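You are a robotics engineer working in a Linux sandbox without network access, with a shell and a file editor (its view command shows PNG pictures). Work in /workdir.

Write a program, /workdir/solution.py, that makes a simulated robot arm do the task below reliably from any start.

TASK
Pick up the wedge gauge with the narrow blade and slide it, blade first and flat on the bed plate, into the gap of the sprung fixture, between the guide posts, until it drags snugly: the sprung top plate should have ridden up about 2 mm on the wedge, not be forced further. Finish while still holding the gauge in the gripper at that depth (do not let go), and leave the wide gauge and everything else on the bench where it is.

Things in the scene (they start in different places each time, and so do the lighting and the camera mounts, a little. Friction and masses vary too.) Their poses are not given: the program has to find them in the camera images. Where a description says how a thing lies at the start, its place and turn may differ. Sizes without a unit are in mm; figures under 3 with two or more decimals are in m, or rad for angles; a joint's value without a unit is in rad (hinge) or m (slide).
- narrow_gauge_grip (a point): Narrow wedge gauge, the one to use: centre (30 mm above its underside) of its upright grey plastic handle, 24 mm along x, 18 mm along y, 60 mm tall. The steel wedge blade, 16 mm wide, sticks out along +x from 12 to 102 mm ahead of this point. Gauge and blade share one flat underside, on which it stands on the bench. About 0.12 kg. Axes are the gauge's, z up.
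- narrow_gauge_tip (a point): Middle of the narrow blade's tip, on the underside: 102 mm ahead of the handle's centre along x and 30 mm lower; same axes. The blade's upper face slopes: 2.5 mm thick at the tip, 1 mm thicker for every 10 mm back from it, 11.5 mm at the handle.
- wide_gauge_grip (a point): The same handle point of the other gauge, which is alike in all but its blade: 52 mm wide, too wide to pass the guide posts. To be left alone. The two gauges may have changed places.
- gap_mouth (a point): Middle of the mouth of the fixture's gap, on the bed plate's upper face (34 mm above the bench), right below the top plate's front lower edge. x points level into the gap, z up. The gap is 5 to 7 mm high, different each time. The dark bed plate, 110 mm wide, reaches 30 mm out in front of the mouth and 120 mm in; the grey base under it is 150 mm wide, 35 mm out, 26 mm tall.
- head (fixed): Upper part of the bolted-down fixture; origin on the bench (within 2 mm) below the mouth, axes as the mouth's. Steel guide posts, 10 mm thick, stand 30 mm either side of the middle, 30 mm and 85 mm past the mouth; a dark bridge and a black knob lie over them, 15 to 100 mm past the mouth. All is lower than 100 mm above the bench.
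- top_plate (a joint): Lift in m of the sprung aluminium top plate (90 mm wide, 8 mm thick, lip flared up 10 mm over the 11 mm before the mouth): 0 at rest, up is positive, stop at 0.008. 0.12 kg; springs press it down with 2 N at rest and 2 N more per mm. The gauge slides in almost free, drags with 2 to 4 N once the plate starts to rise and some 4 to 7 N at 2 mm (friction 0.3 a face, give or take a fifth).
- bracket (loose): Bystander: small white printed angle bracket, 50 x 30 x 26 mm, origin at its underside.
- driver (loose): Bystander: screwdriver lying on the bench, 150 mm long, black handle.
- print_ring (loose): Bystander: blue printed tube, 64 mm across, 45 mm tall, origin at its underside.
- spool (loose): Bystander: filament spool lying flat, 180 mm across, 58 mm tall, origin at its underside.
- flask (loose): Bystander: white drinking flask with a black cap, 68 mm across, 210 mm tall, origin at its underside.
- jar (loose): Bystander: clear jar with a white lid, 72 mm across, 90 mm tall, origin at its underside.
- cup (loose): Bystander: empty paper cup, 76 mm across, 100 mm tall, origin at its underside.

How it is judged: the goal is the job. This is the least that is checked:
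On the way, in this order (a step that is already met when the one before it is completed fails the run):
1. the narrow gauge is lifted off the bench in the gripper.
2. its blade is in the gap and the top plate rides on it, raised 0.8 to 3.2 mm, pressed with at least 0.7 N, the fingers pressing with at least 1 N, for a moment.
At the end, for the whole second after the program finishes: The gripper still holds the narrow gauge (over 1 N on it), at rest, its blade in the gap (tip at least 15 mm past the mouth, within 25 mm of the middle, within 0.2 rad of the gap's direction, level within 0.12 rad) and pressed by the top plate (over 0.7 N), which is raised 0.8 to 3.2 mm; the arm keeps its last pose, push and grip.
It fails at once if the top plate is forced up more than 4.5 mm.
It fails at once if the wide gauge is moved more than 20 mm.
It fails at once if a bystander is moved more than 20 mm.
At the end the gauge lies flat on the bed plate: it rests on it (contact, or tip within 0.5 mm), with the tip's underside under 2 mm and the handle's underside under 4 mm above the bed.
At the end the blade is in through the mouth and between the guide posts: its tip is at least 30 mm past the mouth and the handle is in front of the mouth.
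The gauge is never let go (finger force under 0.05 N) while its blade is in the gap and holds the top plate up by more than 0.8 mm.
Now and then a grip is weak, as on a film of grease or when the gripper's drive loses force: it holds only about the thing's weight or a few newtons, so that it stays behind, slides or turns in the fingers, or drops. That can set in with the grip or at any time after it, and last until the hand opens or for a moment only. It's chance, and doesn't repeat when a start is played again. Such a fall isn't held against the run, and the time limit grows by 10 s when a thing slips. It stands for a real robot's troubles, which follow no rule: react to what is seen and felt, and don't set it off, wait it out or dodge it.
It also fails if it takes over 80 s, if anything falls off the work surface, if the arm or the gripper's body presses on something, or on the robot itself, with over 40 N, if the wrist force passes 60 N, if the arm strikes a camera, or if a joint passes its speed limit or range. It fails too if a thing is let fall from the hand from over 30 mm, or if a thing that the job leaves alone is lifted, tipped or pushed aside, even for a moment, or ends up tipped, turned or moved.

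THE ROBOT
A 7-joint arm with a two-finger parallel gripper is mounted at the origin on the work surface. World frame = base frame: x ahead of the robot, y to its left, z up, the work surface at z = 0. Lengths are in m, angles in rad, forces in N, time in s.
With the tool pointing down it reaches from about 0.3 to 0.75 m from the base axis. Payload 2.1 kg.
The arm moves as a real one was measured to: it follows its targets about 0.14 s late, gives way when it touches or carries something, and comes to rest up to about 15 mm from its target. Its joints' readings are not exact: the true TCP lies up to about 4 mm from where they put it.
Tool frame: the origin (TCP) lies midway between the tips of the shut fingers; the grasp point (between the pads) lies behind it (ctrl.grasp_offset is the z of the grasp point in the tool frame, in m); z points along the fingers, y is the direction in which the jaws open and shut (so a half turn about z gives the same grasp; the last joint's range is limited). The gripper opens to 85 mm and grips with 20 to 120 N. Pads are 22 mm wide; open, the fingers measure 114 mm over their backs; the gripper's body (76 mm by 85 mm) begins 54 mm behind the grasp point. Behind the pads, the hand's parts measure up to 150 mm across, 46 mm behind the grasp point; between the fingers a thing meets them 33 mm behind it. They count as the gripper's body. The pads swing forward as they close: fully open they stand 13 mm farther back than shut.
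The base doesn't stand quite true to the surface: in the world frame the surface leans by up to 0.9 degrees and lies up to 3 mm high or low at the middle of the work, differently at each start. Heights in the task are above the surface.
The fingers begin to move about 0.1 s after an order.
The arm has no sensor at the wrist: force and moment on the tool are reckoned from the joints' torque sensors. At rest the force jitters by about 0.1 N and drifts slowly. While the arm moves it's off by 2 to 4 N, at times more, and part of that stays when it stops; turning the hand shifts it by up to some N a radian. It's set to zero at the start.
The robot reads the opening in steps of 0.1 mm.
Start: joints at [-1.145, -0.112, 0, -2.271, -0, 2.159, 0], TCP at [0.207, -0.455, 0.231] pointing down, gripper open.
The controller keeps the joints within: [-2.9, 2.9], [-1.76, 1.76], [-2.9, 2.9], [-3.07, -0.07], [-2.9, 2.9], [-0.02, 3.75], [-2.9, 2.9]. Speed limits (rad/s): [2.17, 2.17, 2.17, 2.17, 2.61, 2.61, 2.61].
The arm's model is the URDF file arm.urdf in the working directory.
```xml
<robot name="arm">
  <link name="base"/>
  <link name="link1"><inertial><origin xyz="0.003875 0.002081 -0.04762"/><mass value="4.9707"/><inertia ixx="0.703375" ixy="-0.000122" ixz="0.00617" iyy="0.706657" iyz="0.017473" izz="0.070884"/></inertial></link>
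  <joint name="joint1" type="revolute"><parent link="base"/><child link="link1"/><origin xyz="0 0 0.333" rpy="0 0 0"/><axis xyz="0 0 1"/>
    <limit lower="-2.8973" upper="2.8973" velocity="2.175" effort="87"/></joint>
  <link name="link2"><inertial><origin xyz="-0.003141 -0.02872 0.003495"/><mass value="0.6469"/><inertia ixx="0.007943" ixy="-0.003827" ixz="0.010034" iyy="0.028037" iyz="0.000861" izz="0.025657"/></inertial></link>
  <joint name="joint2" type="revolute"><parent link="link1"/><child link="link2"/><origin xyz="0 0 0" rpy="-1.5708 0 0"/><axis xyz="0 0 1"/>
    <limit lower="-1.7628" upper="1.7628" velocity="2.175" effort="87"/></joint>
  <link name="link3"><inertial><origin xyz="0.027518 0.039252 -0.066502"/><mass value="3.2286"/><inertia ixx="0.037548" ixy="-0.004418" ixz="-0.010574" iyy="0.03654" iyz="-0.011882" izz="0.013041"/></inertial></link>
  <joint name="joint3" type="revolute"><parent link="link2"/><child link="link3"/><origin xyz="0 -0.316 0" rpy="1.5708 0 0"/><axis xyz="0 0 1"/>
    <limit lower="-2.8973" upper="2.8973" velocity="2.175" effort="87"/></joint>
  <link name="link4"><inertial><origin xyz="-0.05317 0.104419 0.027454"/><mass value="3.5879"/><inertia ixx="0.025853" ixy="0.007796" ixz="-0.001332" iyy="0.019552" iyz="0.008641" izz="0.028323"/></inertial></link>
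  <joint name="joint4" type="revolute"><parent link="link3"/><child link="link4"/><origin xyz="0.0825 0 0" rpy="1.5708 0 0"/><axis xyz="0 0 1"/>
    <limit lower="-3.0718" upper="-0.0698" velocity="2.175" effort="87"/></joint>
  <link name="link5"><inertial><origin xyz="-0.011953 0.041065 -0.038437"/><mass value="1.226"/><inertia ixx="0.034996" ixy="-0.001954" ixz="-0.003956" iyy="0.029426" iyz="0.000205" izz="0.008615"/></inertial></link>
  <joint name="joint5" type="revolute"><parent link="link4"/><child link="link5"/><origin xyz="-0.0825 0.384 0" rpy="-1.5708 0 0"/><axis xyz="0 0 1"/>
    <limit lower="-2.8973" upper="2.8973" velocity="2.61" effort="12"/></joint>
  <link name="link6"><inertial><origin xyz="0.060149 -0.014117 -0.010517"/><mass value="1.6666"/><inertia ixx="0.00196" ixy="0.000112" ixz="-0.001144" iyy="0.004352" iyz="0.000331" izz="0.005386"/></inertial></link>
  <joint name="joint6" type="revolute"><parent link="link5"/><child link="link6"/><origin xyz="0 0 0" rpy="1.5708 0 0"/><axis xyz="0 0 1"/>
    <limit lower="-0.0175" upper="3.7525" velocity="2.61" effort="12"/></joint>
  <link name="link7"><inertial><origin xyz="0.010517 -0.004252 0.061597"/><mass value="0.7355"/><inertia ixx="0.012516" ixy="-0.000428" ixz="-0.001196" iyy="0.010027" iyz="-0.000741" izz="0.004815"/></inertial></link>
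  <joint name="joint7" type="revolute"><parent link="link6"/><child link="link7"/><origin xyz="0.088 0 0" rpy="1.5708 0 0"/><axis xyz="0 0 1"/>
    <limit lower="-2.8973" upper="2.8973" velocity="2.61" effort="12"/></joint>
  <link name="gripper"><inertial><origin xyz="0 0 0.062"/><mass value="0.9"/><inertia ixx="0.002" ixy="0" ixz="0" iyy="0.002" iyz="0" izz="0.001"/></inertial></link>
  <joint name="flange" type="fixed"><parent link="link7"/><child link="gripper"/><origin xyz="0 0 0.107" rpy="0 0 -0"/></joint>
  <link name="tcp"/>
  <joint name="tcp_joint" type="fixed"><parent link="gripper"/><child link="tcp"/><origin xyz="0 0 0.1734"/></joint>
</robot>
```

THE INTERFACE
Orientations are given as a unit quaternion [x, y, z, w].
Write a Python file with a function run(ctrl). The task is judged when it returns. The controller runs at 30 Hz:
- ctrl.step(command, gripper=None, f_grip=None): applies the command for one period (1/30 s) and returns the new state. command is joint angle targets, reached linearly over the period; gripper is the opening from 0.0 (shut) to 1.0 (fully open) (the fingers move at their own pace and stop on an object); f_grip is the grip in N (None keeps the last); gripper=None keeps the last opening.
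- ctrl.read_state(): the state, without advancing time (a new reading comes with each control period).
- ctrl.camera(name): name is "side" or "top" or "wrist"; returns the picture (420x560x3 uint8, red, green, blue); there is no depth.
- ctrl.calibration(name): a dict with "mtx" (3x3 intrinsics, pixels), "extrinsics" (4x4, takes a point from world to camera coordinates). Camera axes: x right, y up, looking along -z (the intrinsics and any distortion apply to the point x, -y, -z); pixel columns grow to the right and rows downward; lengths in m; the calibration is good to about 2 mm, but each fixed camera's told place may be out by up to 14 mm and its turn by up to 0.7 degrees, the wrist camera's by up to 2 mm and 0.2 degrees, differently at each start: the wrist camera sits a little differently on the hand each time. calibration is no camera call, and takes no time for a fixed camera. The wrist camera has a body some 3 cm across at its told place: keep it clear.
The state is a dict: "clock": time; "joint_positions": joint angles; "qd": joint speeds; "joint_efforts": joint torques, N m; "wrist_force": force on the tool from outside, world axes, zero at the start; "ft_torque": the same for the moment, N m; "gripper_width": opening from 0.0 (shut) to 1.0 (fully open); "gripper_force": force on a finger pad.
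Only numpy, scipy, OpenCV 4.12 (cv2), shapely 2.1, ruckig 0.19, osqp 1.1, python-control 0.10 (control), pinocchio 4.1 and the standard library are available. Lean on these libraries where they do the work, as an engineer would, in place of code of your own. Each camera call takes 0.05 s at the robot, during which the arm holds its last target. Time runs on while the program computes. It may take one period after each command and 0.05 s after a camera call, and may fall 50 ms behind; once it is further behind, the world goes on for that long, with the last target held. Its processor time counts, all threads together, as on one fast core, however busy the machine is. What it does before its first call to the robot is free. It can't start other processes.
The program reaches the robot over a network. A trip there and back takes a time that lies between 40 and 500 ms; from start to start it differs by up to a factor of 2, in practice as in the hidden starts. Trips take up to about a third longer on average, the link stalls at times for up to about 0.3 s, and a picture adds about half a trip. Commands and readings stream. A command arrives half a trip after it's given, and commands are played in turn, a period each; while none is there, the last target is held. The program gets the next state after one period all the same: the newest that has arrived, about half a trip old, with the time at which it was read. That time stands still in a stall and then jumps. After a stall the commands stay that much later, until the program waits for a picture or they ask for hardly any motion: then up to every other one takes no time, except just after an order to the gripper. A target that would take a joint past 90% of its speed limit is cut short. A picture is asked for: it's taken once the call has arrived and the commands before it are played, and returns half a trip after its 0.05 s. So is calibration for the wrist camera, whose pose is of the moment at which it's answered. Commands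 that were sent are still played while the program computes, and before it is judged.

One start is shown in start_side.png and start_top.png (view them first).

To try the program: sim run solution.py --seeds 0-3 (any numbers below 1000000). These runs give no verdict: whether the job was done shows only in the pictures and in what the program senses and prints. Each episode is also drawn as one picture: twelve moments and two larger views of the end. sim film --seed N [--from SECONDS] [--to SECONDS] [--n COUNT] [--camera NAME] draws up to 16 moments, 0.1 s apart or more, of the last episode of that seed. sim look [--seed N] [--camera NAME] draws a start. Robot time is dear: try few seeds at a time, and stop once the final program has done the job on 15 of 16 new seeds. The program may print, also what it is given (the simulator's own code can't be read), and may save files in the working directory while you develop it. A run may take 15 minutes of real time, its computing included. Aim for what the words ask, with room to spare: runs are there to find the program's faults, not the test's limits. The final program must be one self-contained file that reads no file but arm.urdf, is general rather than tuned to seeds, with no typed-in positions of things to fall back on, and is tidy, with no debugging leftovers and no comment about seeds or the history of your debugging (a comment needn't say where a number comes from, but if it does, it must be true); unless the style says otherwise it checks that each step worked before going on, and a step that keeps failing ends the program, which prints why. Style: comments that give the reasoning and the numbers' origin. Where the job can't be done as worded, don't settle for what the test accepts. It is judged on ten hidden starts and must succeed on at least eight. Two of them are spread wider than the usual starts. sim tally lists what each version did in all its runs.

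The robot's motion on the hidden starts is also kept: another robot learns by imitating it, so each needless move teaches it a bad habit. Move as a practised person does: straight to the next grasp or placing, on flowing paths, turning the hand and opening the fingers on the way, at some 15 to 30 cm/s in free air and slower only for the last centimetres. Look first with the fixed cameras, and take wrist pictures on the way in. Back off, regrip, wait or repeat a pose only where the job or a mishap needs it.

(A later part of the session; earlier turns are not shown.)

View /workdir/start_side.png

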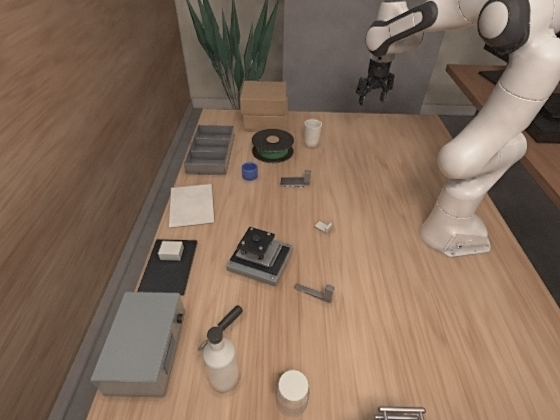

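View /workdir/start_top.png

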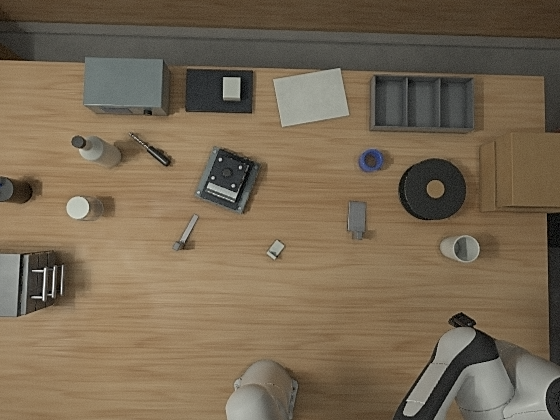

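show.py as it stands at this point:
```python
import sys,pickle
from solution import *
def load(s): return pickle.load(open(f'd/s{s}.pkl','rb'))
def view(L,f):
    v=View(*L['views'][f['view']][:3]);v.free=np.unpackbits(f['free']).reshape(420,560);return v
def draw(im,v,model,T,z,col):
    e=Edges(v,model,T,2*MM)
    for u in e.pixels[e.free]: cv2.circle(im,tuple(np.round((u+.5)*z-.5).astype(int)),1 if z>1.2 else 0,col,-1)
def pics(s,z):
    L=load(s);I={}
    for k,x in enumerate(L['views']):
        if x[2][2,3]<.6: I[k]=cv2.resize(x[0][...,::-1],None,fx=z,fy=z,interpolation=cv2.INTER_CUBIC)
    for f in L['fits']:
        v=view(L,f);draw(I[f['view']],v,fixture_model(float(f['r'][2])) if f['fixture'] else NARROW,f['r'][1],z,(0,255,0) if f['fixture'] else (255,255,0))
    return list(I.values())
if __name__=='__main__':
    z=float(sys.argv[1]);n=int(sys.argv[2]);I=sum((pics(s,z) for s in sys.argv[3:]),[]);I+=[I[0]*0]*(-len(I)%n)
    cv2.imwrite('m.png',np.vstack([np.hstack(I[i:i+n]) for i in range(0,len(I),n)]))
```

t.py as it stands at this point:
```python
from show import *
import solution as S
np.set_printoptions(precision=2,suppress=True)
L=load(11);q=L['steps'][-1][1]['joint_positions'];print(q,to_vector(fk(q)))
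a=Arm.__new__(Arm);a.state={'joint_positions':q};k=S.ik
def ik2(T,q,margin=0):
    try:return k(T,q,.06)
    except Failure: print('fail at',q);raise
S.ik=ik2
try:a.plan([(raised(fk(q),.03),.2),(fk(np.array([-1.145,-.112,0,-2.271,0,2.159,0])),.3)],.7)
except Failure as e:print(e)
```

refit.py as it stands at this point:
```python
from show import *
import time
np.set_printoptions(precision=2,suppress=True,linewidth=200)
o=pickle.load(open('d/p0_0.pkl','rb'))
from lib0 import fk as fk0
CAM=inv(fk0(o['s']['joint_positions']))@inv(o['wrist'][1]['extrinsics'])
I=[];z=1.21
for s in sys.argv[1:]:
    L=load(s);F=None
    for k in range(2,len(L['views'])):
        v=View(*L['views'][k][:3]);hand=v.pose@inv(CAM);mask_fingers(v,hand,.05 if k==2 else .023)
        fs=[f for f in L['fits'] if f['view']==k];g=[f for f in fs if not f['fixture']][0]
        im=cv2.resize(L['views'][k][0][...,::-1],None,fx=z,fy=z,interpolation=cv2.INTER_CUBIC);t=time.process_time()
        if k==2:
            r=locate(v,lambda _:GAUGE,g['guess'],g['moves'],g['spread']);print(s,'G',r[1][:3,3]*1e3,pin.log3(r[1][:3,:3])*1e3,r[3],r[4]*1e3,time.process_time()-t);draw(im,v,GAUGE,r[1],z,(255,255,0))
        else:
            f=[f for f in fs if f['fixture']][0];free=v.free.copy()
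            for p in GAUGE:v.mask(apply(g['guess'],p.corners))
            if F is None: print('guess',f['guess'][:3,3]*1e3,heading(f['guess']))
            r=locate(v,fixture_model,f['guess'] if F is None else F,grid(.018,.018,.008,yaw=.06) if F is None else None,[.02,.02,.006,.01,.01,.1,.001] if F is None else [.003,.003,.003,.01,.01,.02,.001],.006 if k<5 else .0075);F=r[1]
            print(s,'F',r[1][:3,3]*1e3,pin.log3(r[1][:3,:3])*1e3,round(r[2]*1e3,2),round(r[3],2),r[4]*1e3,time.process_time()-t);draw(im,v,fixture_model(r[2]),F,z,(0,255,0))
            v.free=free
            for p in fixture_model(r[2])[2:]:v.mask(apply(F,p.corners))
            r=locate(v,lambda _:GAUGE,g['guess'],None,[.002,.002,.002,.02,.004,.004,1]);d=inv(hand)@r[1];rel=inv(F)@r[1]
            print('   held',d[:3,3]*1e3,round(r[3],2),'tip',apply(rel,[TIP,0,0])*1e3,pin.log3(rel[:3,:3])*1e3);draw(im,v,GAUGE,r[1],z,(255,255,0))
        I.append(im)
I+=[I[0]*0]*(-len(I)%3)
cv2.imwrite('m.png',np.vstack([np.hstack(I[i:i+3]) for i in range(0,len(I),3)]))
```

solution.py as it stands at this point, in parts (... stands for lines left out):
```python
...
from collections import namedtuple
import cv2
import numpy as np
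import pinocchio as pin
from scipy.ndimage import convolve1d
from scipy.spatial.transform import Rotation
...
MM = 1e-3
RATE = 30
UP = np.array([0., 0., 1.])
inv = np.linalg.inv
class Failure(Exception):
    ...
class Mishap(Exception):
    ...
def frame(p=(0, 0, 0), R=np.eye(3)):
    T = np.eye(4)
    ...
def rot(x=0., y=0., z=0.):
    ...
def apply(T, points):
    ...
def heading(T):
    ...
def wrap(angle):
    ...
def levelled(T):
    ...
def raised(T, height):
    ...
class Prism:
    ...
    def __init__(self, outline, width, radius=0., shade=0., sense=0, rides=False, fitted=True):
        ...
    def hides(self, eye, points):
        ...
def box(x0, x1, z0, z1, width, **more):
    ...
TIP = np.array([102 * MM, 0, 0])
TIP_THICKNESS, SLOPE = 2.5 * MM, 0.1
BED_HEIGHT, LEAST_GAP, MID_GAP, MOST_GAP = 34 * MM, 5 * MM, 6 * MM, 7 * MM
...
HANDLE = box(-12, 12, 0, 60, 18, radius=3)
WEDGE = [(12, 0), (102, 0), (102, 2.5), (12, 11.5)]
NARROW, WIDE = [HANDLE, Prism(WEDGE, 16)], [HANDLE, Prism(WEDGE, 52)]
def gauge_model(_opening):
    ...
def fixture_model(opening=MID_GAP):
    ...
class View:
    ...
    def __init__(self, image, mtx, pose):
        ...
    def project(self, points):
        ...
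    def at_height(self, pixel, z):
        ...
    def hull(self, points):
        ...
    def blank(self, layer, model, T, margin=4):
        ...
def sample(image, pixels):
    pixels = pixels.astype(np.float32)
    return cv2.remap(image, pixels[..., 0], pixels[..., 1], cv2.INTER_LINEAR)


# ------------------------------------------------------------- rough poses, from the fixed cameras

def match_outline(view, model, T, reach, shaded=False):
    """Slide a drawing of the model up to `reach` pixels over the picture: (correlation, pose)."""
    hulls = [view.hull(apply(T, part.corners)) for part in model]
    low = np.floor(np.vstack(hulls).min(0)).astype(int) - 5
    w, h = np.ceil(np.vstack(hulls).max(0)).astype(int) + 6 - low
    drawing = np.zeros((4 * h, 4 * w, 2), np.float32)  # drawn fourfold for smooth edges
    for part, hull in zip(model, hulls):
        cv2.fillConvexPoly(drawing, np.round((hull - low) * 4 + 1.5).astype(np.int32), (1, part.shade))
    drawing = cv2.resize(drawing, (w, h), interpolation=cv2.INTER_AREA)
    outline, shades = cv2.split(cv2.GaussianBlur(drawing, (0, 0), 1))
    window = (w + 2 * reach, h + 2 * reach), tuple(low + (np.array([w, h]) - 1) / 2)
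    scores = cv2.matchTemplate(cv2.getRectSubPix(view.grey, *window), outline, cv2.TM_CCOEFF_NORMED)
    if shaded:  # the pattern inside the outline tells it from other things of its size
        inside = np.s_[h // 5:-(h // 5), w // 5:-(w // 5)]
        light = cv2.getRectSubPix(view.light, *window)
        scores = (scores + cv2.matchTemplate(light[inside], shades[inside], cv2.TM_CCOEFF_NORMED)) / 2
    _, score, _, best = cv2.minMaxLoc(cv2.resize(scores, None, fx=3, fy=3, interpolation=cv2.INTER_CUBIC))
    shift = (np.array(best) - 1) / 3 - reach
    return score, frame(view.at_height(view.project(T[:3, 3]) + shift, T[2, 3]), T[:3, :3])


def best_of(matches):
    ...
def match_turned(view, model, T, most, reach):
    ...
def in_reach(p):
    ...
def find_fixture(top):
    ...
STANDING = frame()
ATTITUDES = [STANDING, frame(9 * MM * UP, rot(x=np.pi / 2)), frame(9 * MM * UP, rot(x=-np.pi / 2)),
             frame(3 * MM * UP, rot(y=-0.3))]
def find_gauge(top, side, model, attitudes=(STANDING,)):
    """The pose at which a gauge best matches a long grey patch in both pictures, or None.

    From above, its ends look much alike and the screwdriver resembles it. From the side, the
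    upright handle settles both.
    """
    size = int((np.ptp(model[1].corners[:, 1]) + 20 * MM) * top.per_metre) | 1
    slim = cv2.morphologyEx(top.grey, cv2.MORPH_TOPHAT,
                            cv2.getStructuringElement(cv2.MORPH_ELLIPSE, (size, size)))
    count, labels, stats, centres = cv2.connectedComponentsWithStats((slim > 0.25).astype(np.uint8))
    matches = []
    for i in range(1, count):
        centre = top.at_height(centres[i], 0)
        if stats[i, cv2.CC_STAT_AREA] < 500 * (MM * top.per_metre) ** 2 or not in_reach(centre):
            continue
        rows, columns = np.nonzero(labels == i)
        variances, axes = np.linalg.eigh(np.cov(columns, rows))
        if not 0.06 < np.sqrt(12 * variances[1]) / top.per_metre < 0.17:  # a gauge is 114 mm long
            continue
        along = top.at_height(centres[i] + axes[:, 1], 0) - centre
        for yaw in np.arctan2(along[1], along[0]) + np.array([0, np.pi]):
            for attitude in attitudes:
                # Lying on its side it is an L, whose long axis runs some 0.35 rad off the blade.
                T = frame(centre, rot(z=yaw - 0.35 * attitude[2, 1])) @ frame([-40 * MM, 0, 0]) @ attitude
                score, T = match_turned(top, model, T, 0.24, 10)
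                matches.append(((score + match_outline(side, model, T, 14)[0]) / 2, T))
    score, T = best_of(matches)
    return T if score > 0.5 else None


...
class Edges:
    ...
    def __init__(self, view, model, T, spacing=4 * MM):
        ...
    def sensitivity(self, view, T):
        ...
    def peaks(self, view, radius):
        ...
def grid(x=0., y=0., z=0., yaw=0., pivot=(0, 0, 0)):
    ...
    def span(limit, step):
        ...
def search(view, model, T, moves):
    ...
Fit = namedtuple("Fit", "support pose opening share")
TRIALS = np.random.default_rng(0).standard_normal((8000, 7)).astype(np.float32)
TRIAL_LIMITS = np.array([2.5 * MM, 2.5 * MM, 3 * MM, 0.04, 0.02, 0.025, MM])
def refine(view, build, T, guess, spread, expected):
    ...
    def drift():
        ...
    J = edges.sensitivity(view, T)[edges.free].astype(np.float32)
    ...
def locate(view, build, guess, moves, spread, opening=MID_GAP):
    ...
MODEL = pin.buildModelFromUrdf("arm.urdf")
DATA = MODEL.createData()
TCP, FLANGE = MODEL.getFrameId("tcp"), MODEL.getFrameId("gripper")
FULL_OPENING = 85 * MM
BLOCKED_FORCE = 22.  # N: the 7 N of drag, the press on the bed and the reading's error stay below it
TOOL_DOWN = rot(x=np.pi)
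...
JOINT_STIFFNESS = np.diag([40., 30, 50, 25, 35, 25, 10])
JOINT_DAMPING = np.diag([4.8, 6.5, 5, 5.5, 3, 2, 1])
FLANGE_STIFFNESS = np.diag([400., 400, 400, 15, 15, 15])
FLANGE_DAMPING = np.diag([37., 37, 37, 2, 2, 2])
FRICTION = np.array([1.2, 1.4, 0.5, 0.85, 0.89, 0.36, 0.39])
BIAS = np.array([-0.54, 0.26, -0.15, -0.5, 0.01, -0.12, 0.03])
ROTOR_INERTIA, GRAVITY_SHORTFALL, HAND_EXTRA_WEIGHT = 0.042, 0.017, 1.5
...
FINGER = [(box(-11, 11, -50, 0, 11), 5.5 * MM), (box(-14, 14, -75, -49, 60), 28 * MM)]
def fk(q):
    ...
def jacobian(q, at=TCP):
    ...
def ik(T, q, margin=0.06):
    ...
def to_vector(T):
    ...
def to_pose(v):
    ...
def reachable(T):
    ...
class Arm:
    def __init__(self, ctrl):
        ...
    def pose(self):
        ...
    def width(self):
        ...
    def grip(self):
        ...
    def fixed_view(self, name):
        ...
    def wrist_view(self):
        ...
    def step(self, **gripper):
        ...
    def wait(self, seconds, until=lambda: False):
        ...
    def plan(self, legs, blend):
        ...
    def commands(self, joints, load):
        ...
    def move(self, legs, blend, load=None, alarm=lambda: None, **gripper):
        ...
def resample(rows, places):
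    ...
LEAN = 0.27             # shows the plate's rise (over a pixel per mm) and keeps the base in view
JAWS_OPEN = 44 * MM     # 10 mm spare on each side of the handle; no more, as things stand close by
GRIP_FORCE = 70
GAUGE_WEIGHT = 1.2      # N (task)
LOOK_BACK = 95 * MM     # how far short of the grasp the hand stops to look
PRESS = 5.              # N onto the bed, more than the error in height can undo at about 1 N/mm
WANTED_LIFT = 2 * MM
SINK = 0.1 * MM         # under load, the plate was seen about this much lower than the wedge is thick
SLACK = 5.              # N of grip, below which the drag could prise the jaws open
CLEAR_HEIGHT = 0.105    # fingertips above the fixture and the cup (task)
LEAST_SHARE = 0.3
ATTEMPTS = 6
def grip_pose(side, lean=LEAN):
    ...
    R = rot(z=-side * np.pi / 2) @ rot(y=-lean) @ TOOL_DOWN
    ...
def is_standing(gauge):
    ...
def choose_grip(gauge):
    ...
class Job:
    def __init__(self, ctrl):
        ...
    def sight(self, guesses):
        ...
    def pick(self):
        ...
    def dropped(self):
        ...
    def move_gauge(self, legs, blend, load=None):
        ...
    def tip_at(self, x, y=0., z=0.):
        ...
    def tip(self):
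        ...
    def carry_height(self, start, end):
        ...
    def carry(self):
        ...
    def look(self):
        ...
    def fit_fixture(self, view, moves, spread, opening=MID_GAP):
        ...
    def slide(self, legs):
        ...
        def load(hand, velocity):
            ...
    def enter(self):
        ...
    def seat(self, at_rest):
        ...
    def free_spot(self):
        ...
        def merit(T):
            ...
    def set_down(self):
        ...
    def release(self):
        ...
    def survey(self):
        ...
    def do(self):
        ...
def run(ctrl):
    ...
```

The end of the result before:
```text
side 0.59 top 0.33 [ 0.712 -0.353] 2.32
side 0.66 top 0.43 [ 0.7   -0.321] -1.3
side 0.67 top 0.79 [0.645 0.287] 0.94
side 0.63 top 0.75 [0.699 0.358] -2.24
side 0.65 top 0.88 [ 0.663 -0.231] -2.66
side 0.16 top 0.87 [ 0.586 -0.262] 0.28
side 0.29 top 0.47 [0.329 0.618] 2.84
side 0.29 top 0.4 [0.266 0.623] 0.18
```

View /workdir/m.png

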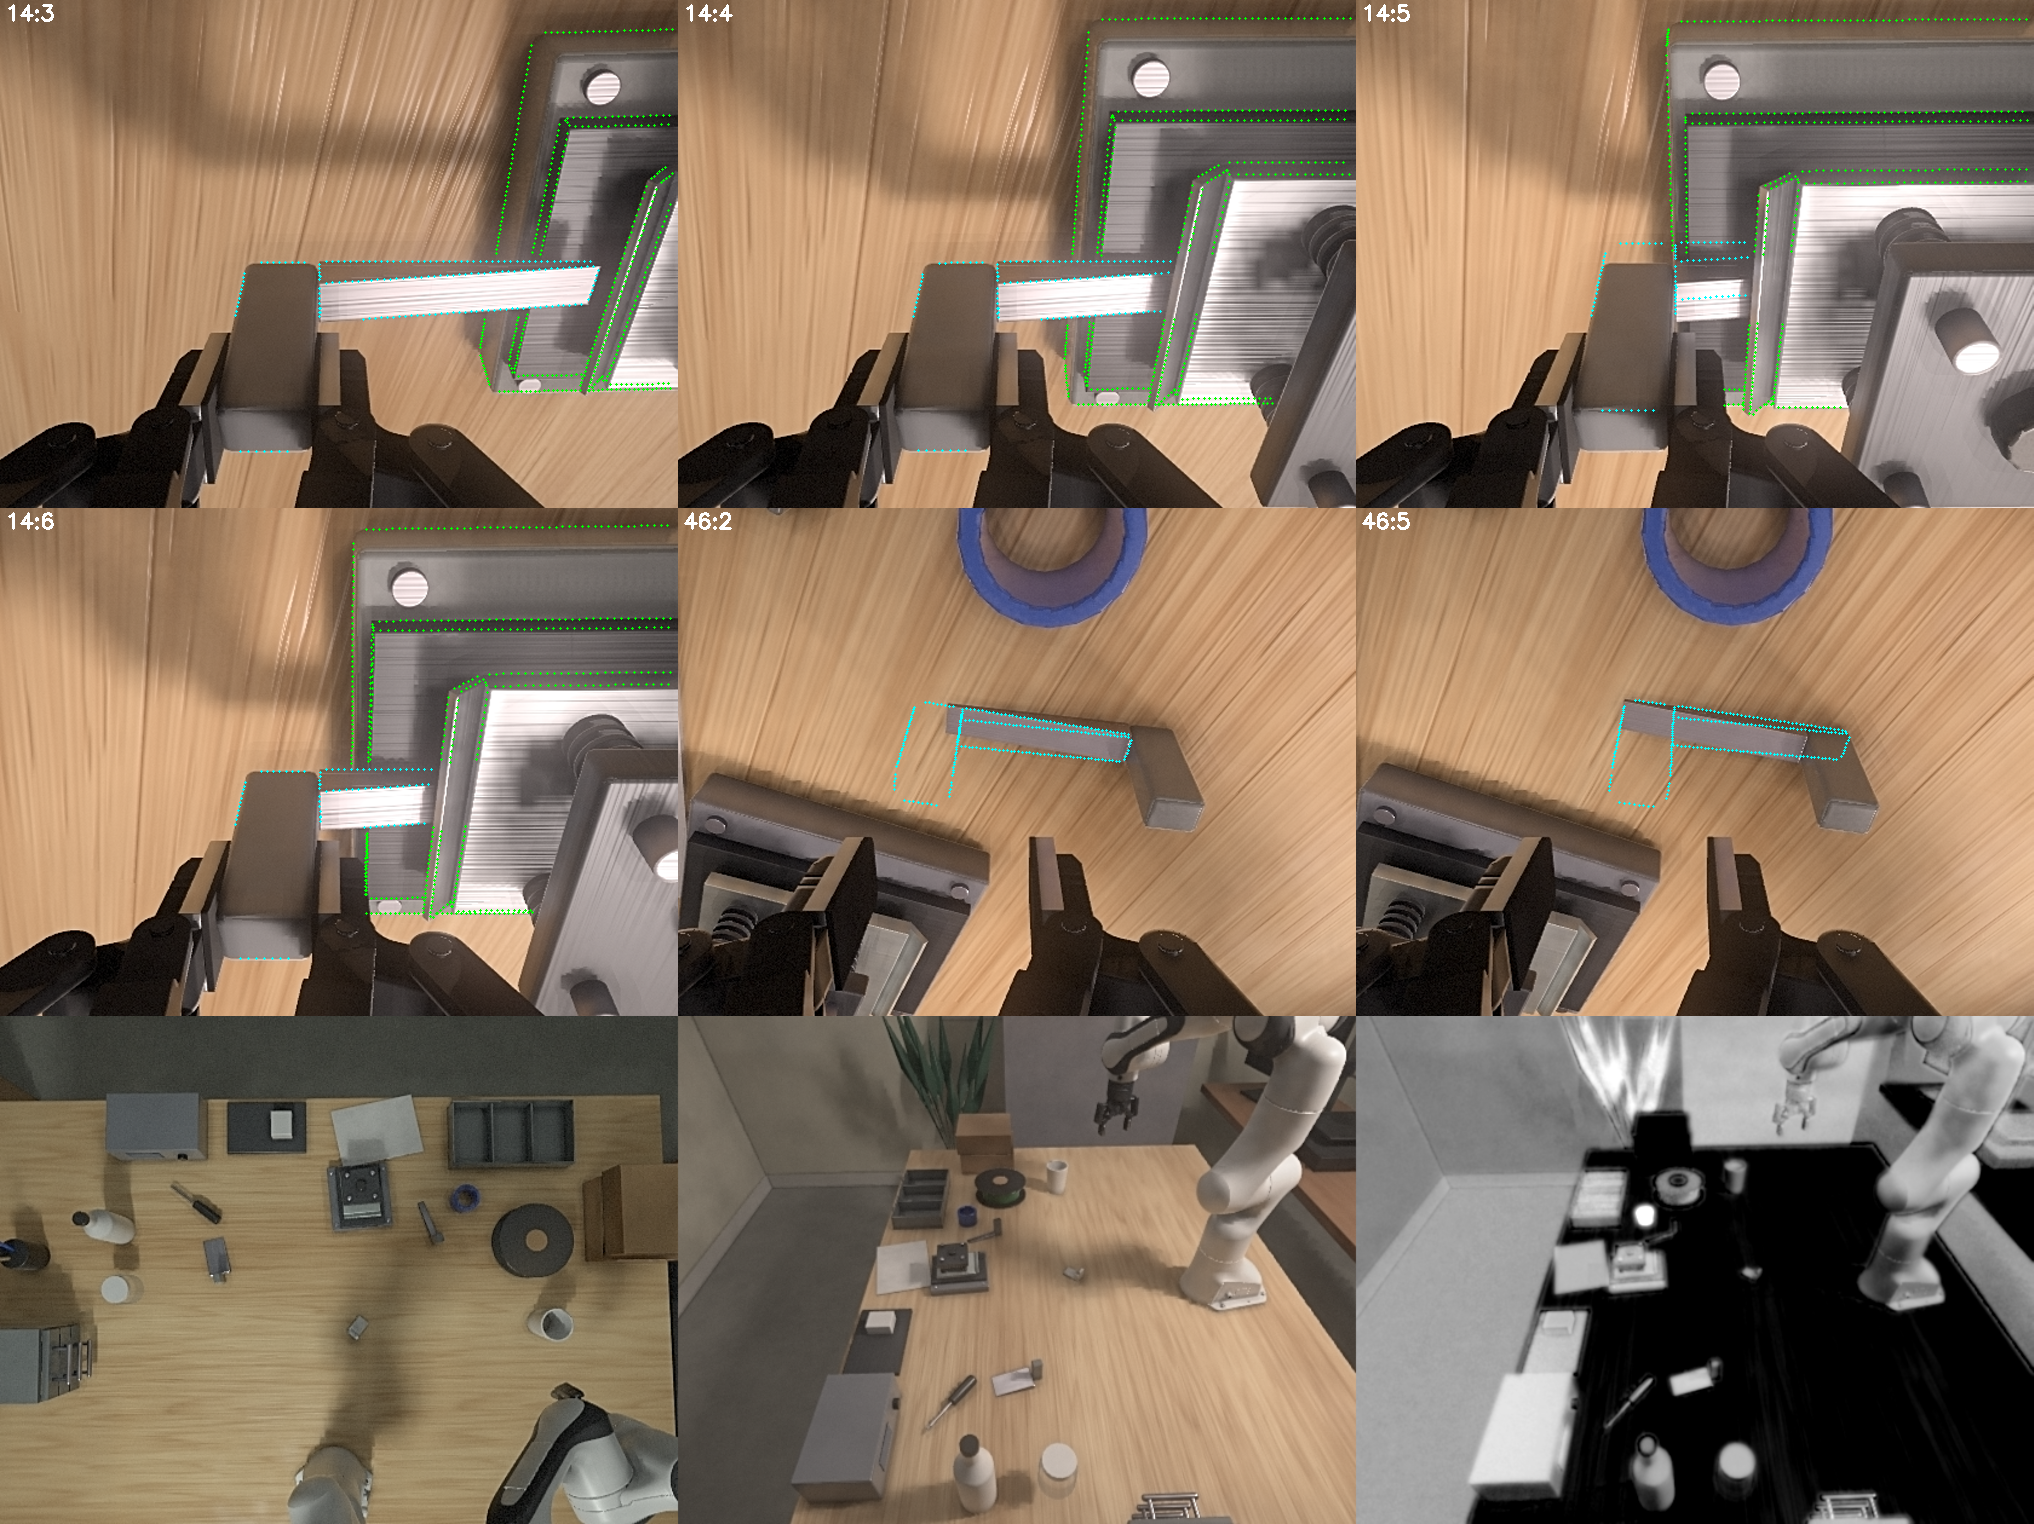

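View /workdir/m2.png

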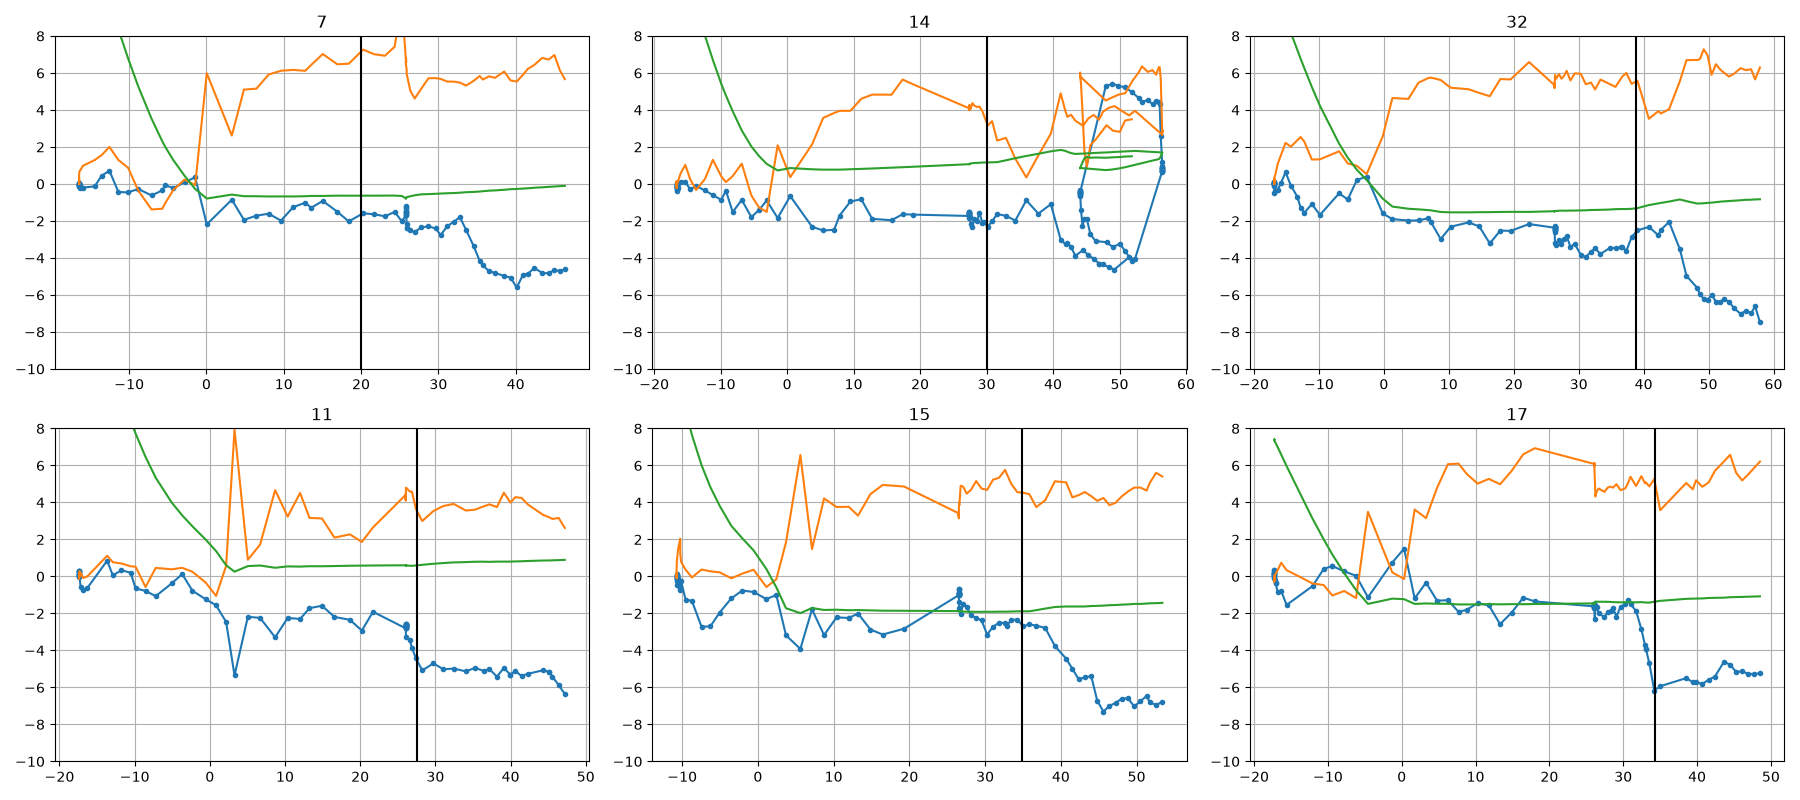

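```bash
cd /workdir; cat > on.py <<'E'
from show import *
import glob,matplotlib;matplotlib.use('Agg');import matplotlib.pyplot as P
S=[s for s in sorted((f[3:-4] for f in glob.glob('d/s*.pkl')),key=int) if len(load(s).get('looks',[]))>2]
f,A=P.subplots((len(S)+4)//5,5,figsize=(20,3.4*((len(S)+4)//5)))
def drag(l): 
    return 0.7*(3.2+2*l)*np.clip(l/.2,0,1)
for s,a in zip(S,A.flat):
    L=load(s);lk=L['looks'];st=L['steps'][lk[0][0]:lk[2][0]];_,F,H,g=lk[1]
    _,iu=np.unique([x[1]['clock'] for x in st],return_index=True);st=[st[i][1] for i in iu]
    d=np.array([apply(inv(F)@fk(x['joint_positions'])@H,TIP)[0] for x in st])*1e3;fo=np.array([F[:3,:3].T@x['wrist_force'] for x in st])
    v=np.array([jacobian(x['joint_positions'])[:3]@x['qd']@F[:3,0] for x in st]);t=np.array([x['clock'] for x in st]);k=(v>.008)&(d>8)
    d,fo,t=d[k],fo[k],t[k];o=np.arange(23,49,.5)
    for c,col in((0,'r'),(.3,'g')):
        y=-fo[:,0]-c*fo[:,2];y-=y[0];C=.3**2*np.eye(len(d))+1.0**2*np.exp(-abs(t[:,None]-t)/1.)+100
        r=y-drag((d-o[:,None])*.1);ll=-.5*np.einsum('ij,ij->i',r@inv(C),r);a.plot(o,ll-ll.max(),col)
        a.plot(d,y,col+'.-',lw=.4)
    a.axvline(g*1e4-25,c='k');a.set_ylim(-15,7);a.set_title(s);a.grid()
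P.tight_layout();P.savefig('m2.png')
E
python3 on.py; cat > t.py <<'E'
from show import *
import solution as S,glob
np.set_printoptions(precision=2,suppress=True,linewidth=200)
def dark(top,T):
    px=top.project(apply(T,np.linspace([-.01,0,.008],[.1,0,0],23)));l=sample(top.light,px[None])[0]
    return np.percentile(l,25)/np.median(cv2.getRectSubPix(top.light,(50,50),tuple(px[11])))
mo=S.match_outline
def cands(top,side):
    R=[]
    def m2(v,*a,**k):
        r=mo(v,*a,**k)
        if v is side:R.append((mo(top,a[0],a[1],2)[0],a[1]))
        return r
    S.match_outline=m2;find_gauge(top,side,NARROW);S.match_outline=mo;return [r for r in R if r[0]>.55]
o=pickle.load(open('d/p0_0.pkl','rb'));c=o['top'][1];G=[];D=[]
for i in range(60):
    im=cv2.imread(f'tops/{i}.png')[...,::-1];v=View(im,c['mtx'],inv(c['extrinsics']));R=cands(v,View(im,c['mtx'],inv(c['extrinsics'])));b=best_of(R)[1]
    for sc,T in R:
        if sc>.65:(G if np.linalg.norm((T-b)[:3,3])<.11 else D).append(dark(v,T))
print('gauge',np.sort(G)[:10],'other',np.sort(D)[-14:])
for s in sorted((f[3:-4] for f in glob.glob('d/s*.pkl')),key=int):
    L=load(s);top,side=[View(*v[:3]) for v in L['views'][:2]];R=sorted(cands(top,side),key=lambda r:-r[0]);g0=side.grey
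    dk=np.clip(1-side.light/cv2.medianBlur(side.light.astype(np.uint8),41).clip(1),-1,1).astype(np.float32)
    w=cv2.GaussianBlur(side.rgb,(0,0),.7);w=(w[...,0]-w[...,2])/(3*side.light+20);g1=np.clip(1-w/np.percentile(w,88),0,1).astype(np.float32)
    out=[]
    for feat in (g0,g1,g1+abs(dk)):
        side.grey=feat;out.append(np.array([mo(side,NARROW,T,12)[0] for _,T in R[:4]]))
    print(s,np.array([r[0] for r in R[:4]]),np.array([heading(r[1]) for r in R[:2]]),*out)
E
python3 t.py
```

View /workdir/m2.png

```text
gauge [0.37 0.6  0.63 0.63 0.65 0.67 0.68 0.68 0.7  0.7 ] other [0.77 0.78 0.78 0.79 0.79 0.81 0.81 0.82 0.84 0.84 0.86 0.89 0.91 0.95]
0 [0.96 0.89 0.86 0.85] [ 0.05 -2.9 ] [0.78 0.37 0.7  0.61] [0.77 0.37 0.74 0.61] [0.85 0.38 0.75 0.68]
1 [0.98 0.95 0.81 0.75] [ 0.4  -2.66] [0.92 0.52 0.66 0.59] [0.93 0.52 0.66 0.58] [0.96 0.48 0.68 0.66]
2 [0.91 0.85 0.73 0.73] [ 0.35 -2.91] [0.89 0.45 0.53 0.54] [0.88 0.48 0.49 0.52] [0.95 0.49 0.67 0.64]
3 [0.96 0.93 0.73 0.73] [-0.09 -3.11] [0.92 0.43 0.61 0.62] [0.9  0.43 0.63 0.65] [0.95 0.49 0.72 0.75]
4 [0.93 0.88 0.76 0.69] [ 0.34 -2.92] [0.82 0.5  0.61 0.6 ] [0.82 0.5  0.6  0.59] [0.95 0.5  0.67 0.69]
5 [0.93 0.92 0.84 0.76] [-0.3   2.73] [0.91 0.44 0.32 0.46] [0.9  0.45 0.32 0.45] [0.97 0.47 0.44 0.64]
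6 [0.94 0.9  0.76 0.74] [-0.29  2.97] [0.72 0.38 0.44 0.32] [0.76 0.4  0.43 0.32] [0.96 0.47 0.49 0.35]
7 [0.91 0.88 0.8  0.8 ] [-0.06  2.89] [0.87 0.46 0.6  0.62] [0.87 0.47 0.58 0.61] [0.97 0.43 0.61 0.68]
8 [0.93 0.83 0.74 0.73] [-0.27  3.03] [0.29 0.16 0.35 0.28] [0.32 0.18 0.35 0.28] [0.28 0.24 0.41 0.4 ]
9 [0.95 0.82 0.68 0.63] [-0.24  3.11] [0.66 0.5  0.53 0.61] [0.65 0.5  0.51 0.58] [0.44 0.35 0.75 0.8 ]
10 [0.95 0.92 0.81 0.77] [ 0.2  -2.82] [0.88 0.46 0.19 0.19] [0.86 0.44 0.19 0.19] [0.94 0.47 0.47 0.43]
11 [0.89 0.85] [ 0.   -2.94] [0.51 0.31] [0.48 0.32] [0.91 0.57]
12 [0.94 0.88 0.77 0.66] [-0.27  2.99] [0.64 0.45 0.74 0.7 ] [0.63 0.44 0.75 0.69] [0.71 0.44 0.84 0.86]
13 [0.89 0.84 0.78 0.72] [-0.    2.94] [0.9  0.38 0.55 0.7 ] [0.9  0.39 0.53 0.69] [0.96 0.38 0.64 0.79]
14 [0.96 0.93 0.85 0.82] [ 0.65 -2.37] [0.86 0.59 0.5  0.46] [0.87 0.57 0.49 0.46] [0.94 0.59 0.57 0.57]
15 [0.96 0.83 0.71 0.6 ] [ 0.36 -2.91] [0.86 0.49 0.39 0.39] [0.86 0.48 0.39 0.39] [0.91 0.55 0.48 0.59]
17 [0.95 0.82 0.81 0.8 ] [-0.22  3.09] [0.85 0.39 0.22 0.19] [0.84 0.39 0.22 0.19] [0.95 0.42 0.4  0.29]
32 [0.82 0.73] [-0.11  2.8 ] [0.78 0.26] [0.79 0.28] [0.8  0.27]
46 [0.88 0.87 0.79 0.75] [-2.66  0.28] [0.6  0.08 0.67 0.63] [0.59 0.07 0.65 0.65] [0.59 0.11 0.73 0.71]
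```

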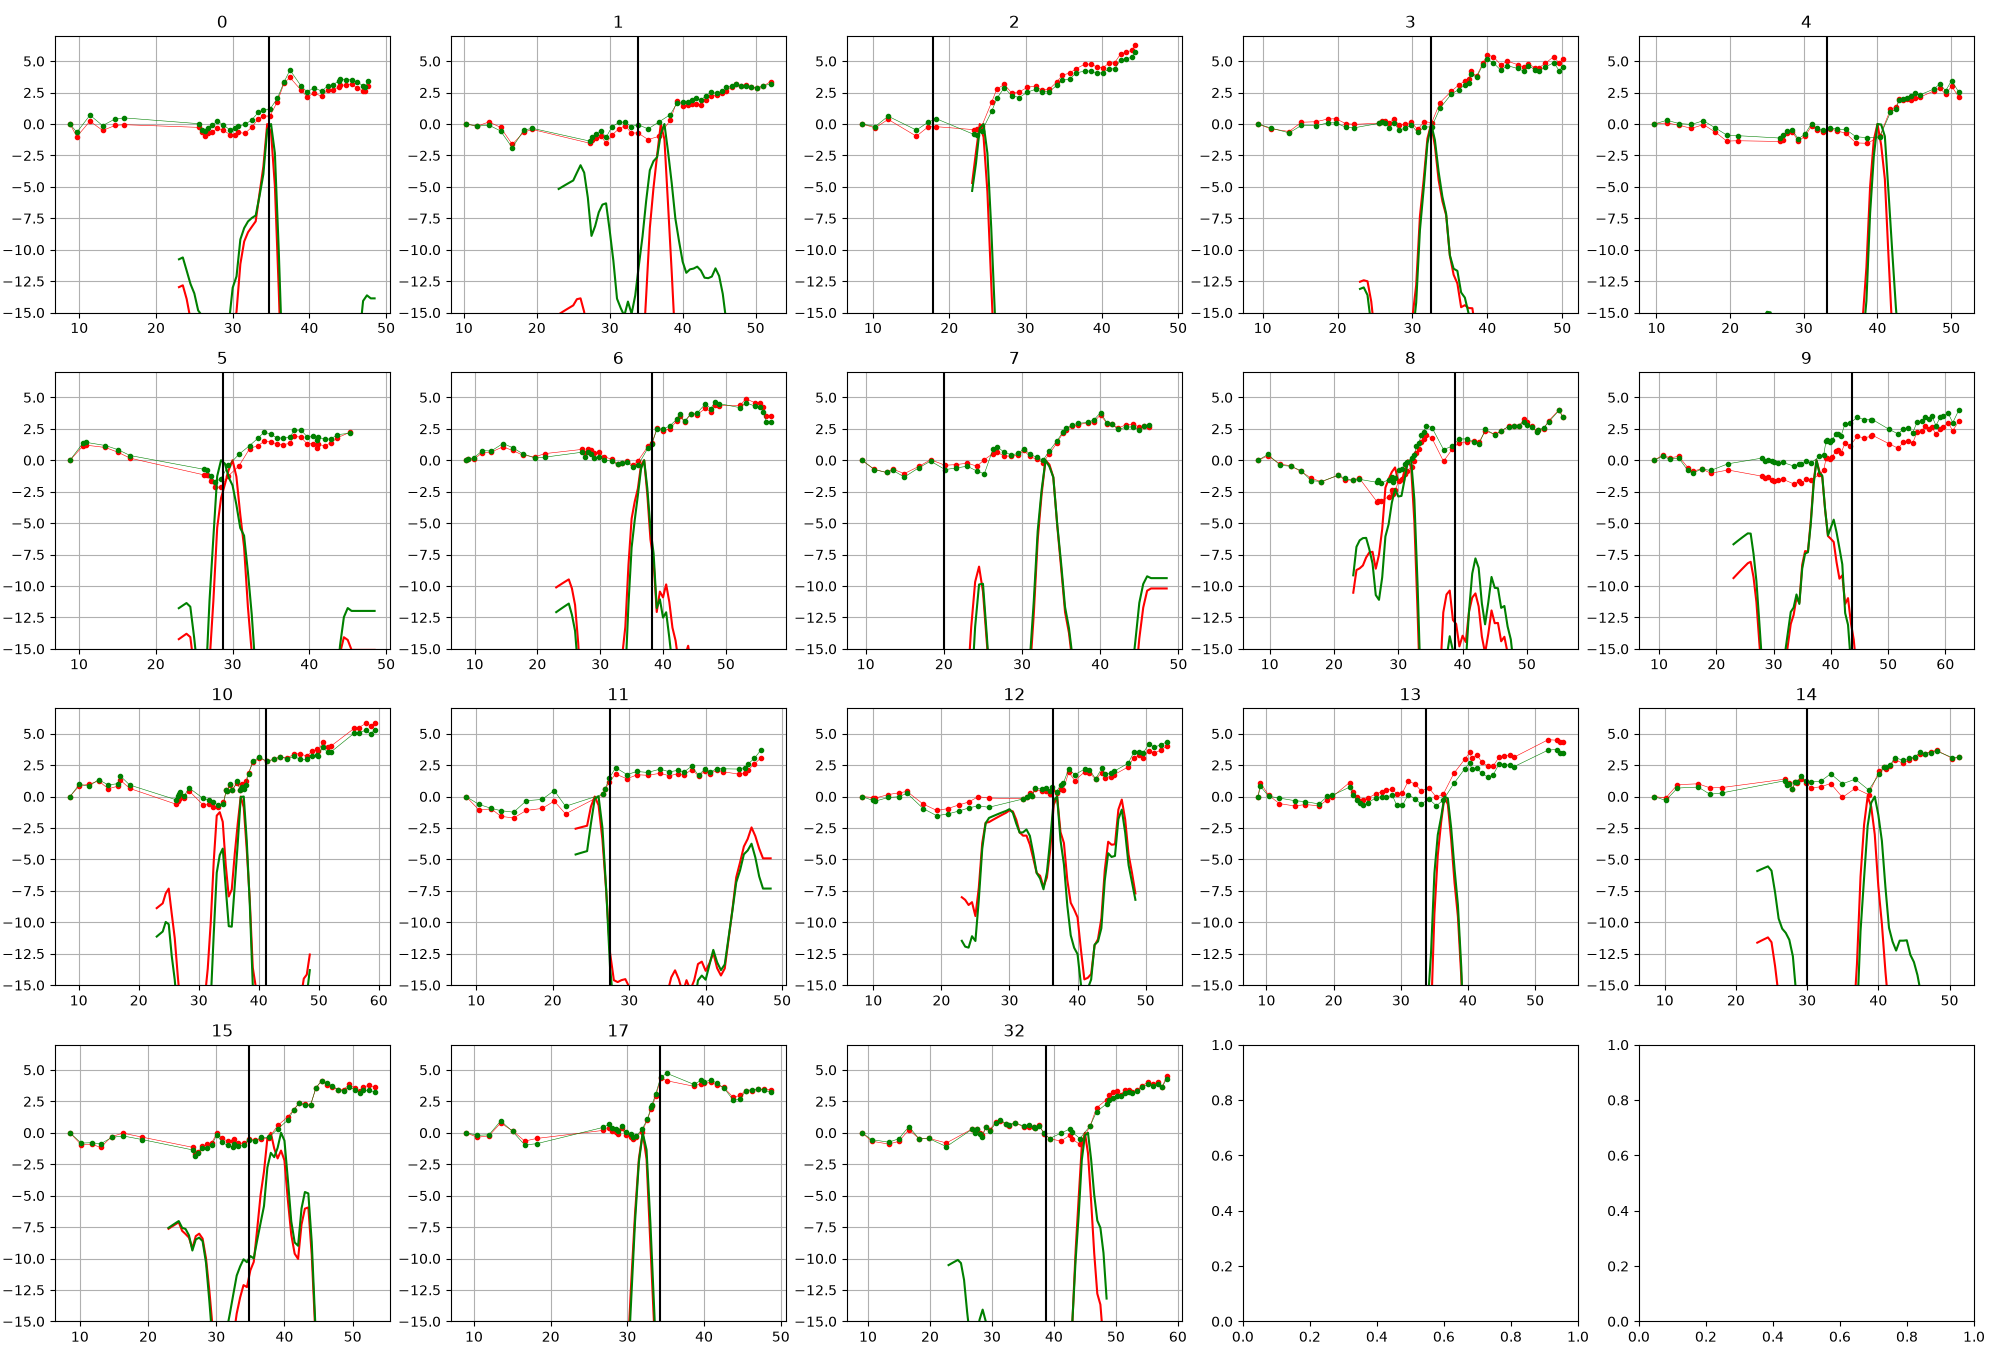

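```bash
cd /workdir; python3 - <<'E'
s=open('solution.py').read()
a="    scores = cv2.matchTemplate(cv2.getRectSubPix(view.grey, *window), outline, cv2.TM_CCOEFF_NORMED)\n"
assert a in s
s=s.replace(a,'''    # Only the outline and a band round it are compared, so that neighbours don't spoil the match.
    band = cv2.dilate((outline > 0.3).astype(np.float32), disc(9))
    scores = cv2.matchTemplate(cv2.getRectSubPix(view.grey, *window), outline, cv2.TM_CCOEFF_NORMED, mask=band)
    scores[~(np.abs(scores) <= 1)] = 0  # a blank patch has no correlation
''')
s=s.replace('''def match_outline''','''def disc(size):
    return cv2.getStructuringElement(cv2.MORPH_ELLIPSE, (int(size) | 1,) * 2)


def match_outline''')
a=s.index("    size = int((np.ptp");b=s.index("    count, labels")
s=s[:a]+'''    width = np.ptp(model[1].corners[:, 1]) + 20 * MM
    slim = cv2.morphologyEx(top.grey, cv2.MORPH_TOPHAT, disc(width * top.per_metre))
'''+s[b:]
open('solution.py','w').write(s)
s=open('t.py').read()
a=s.index("def dark");b=s.index("mo=S")
s=s[:a]+'''def dark(top,T):
    m=np.ones_like(top.free);top.blank(m,NARROW,T,1);px=top.project(apply(T,TIP/2));w=np.median(cv2.getRectSubPix(top.light,(50,50),tuple(px)))
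    return np.percentile(top.light[m==0],[5,15,30])/w
'''+s[b:]
s=s.replace("print('gauge',np.sort(G)[:10],'other',np.sort(D)[-14:])","print('gauge',np.sort(G,0)[:12].T,'other',np.sort(D,0)[-14:].T,len(D),sep='\\n')")
s=s.replace("    for sc,T in R:\n","    o2=best_of(r for r in R if np.linalg.norm((r[1]-b)[:3,3])>.11);print('%d:%.2f/%.2f'%(i,best_of(R)[0],o2[0]),b[:2,3] if best_of(R)[0]-o2[0]<.08 else '',end=' ')\n    for sc,T in R:\n")
s=s.replace("(g0,g1,g1+abs(dk))","(g0,g0+abs(dk),np.minimum(g0+abs(dk),.6))")
open('t.py','w').write(s)
E
time python3 t.py
```

```text
0:0.95/0.83  1:0.97/0.79  2:0.88/0.69  3:0.95/0.69  4:0.91/0.69  5:0.93/0.81  6:0.92/0.73  7:0.90/0.76  8:0.91/0.67  9:0.94/0.64  10:0.94/0.78  11:0.86/0.69  12:0.92/0.72  13:0.85/0.73  14:0.94/0.84  15:0.95/0.72  16:0.96/0.69  17:0.94/0.76  18:0.91/0.79  19:0.93/0.70  20:0.95/0.76  21:0.88/0.77  22:0.94/0.73  23:0.88/0.73  24:0.98/0.65  25:0.93/0.73  26:0.93/0.80  27:0.92/0.86 [ 0.58 -0.25] 28:0.96/0.76  29:0.97/0.66  30:0.94/0.66  31:0.88/0.71  32:0.79/-1.00  33:0.87/0.81 [0.56 0.31] 34:0.93/0.65  35:0.93/0.81  36:0.90/0.85 [0.51 0.34] 37:0.95/0.73  38:0.93/0.79  39:0.89/0.68  40:0.92/0.80  41:0.91/0.81  42:0.91/-1.00  43:0.87/0.77  44:0.96/0.62  45:0.90/0.71  46:0.89/0.73  47:0.87/0.71  48:0.88/0.76  49:0.95/0.72  50:0.92/0.71  51:0.96/0.86  52:0.93/0.62  53:0.95/0.79  54:0.90/0.86 [ 0.42 -0.32] 55:0.93/0.85  56:0.86/0.76  57:0.89/0.75  58:0.85/0.70  59:0.92/0.80  gauge
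[[0.22 0.34 0.42 0.42 0.44 0.46 0.46 0.47 0.49 0.49 0.49 0.5 ]
 [0.31 0.59 0.59 0.6  0.6  0.61 0.61 0.62 0.62 0.63 0.63 0.64]
 [0.36 0.66 0.67 0.68 0.68 0.71 0.71 0.72 0.72 0.73 0.73 0.73]]
other
[[0.45 0.45 0.45 0.46 0.46 0.49 0.5  0.5  0.52 0.52 0.55 0.55 0.57 0.58]
 [0.48 0.49 0.5  0.56 0.59 0.64 0.66 0.68 0.68 0.68 0.7  0.71 0.71 0.72]
 [0.61 0.62 0.66 0.73 0.77 0.77 0.83 0.83 0.84 0.86 0.88 0.89 0.9  0.94]]
106
0 [0.95 0.85 0.83 0.8 ] [ 0.05 -2.94] [0.79 0.43 0.6  0.5 ] [0.89 0.41 0.63 0.55] [0.89 0.44 0.61 0.5 ]
1 [0.97 0.93 0.79 0.69] [ 0.4  -2.66] [0.89 0.52 0.7  0.52] [0.94 0.45 0.74 0.58] [0.95 0.47 0.77 0.56]
2 [0.89 0.8  0.68 0.66] [ 0.35 -2.91] [0.85 0.43 0.47 0.49] [0.94 0.44 0.66 0.61] [0.96 0.44 0.66 0.61]
3 [0.96 0.92 0.69 0.66] [-0.09 -3.11] [0.89 0.41 0.58 0.56] [0.95 0.48 0.67 0.61] [0.95 0.5  0.68 0.64]
4 [0.92 0.85 0.7  0.61] [ 0.34 -2.92] [0.75 0.47 0.58 0.52] [0.95 0.48 0.64 0.53] [0.95 0.48 0.63 0.51]
5 [0.92 0.89 0.81 0.71] [-0.3   2.73] [0.88 0.36 0.31 0.5 ] [0.96 0.4  0.42 0.64] [0.96 0.41 0.38 0.52]
6 [0.92 0.87 0.73 0.69] [-0.29  2.97] [0.65 0.43 0.38 0.42] [0.96 0.46 0.45 0.45] [0.96 0.46 0.48 0.46]
7 [0.89 0.85 0.78 0.75] [-0.06  2.89] [0.83 0.4  0.51 0.55] [0.97 0.39 0.47 0.52] [0.98 0.39 0.35 0.56]
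8 [0.91 0.79 0.66 0.64] [-0.27  3.03] [0.58 0.26 0.59 0.44] [0.6  0.32 0.66 0.54] [0.6  0.35 0.65 0.52]
9 [0.94 0.78 0.63 0.56] [-0.24  3.11] [0.84 0.54 0.62 0.54] [0.81 0.54 0.81 0.77] [0.81 0.44 0.83 0.78]
10 [0.94 0.9  0.8  0.74] [ 0.2  -2.82] [0.83 0.45 0.56 0.54] [0.95 0.44 0.66 0.66] [0.95 0.44 0.66 0.66]
11 [0.86 0.81] [ 0.   -2.94] [0.46 0.37] [0.94 0.59] [0.94 0.59]
12 [0.92 0.85 0.71 0.61] [-0.27  2.99] [0.65 0.54 0.68 0.63] [0.8  0.51 0.8  0.83] [0.89 0.42 0.8  0.79]
13 [0.86 0.8  0.73 0.67] [-0.    2.94] [0.87 0.31 0.43 0.59] [0.95 0.31 0.53 0.69] [0.97 0.32 0.47 0.72]
14 [0.95 0.9  0.83 0.77] [ 0.65 -2.37] [0.82 0.57 0.5  0.5 ] [0.92 0.51 0.47 0.48] [0.93 0.5  0.36 0.5 ]
15 [0.95 0.78 0.71 0.65] [ 0.36 -2.91] [0.8  0.46 0.38 0.35] [0.86 0.5  0.41 0.49] [0.93 0.48 0.54 0.41]
17 [0.94 0.79 0.77 0.75] [-0.22  1.15] [0.8  0.56 0.29 0.42] [0.95 0.69 0.41 0.45] [0.96 0.67 0.44 0.39]
32 [0.81 0.7 ] [-0.11  2.8 ] [0.81 0.17] [0.89 0.18] [0.9  0.18]
46 [0.89 0.85 0.75 0.7 ] [ 0.32 -2.62] [0.47 0.55 0.61 0.56] [0.72 0.57 0.63 0.59] [0.74 0.45 0.59 0.57]

real	0m17.938s
user	0m18.417s
sys	0m0.108s
```

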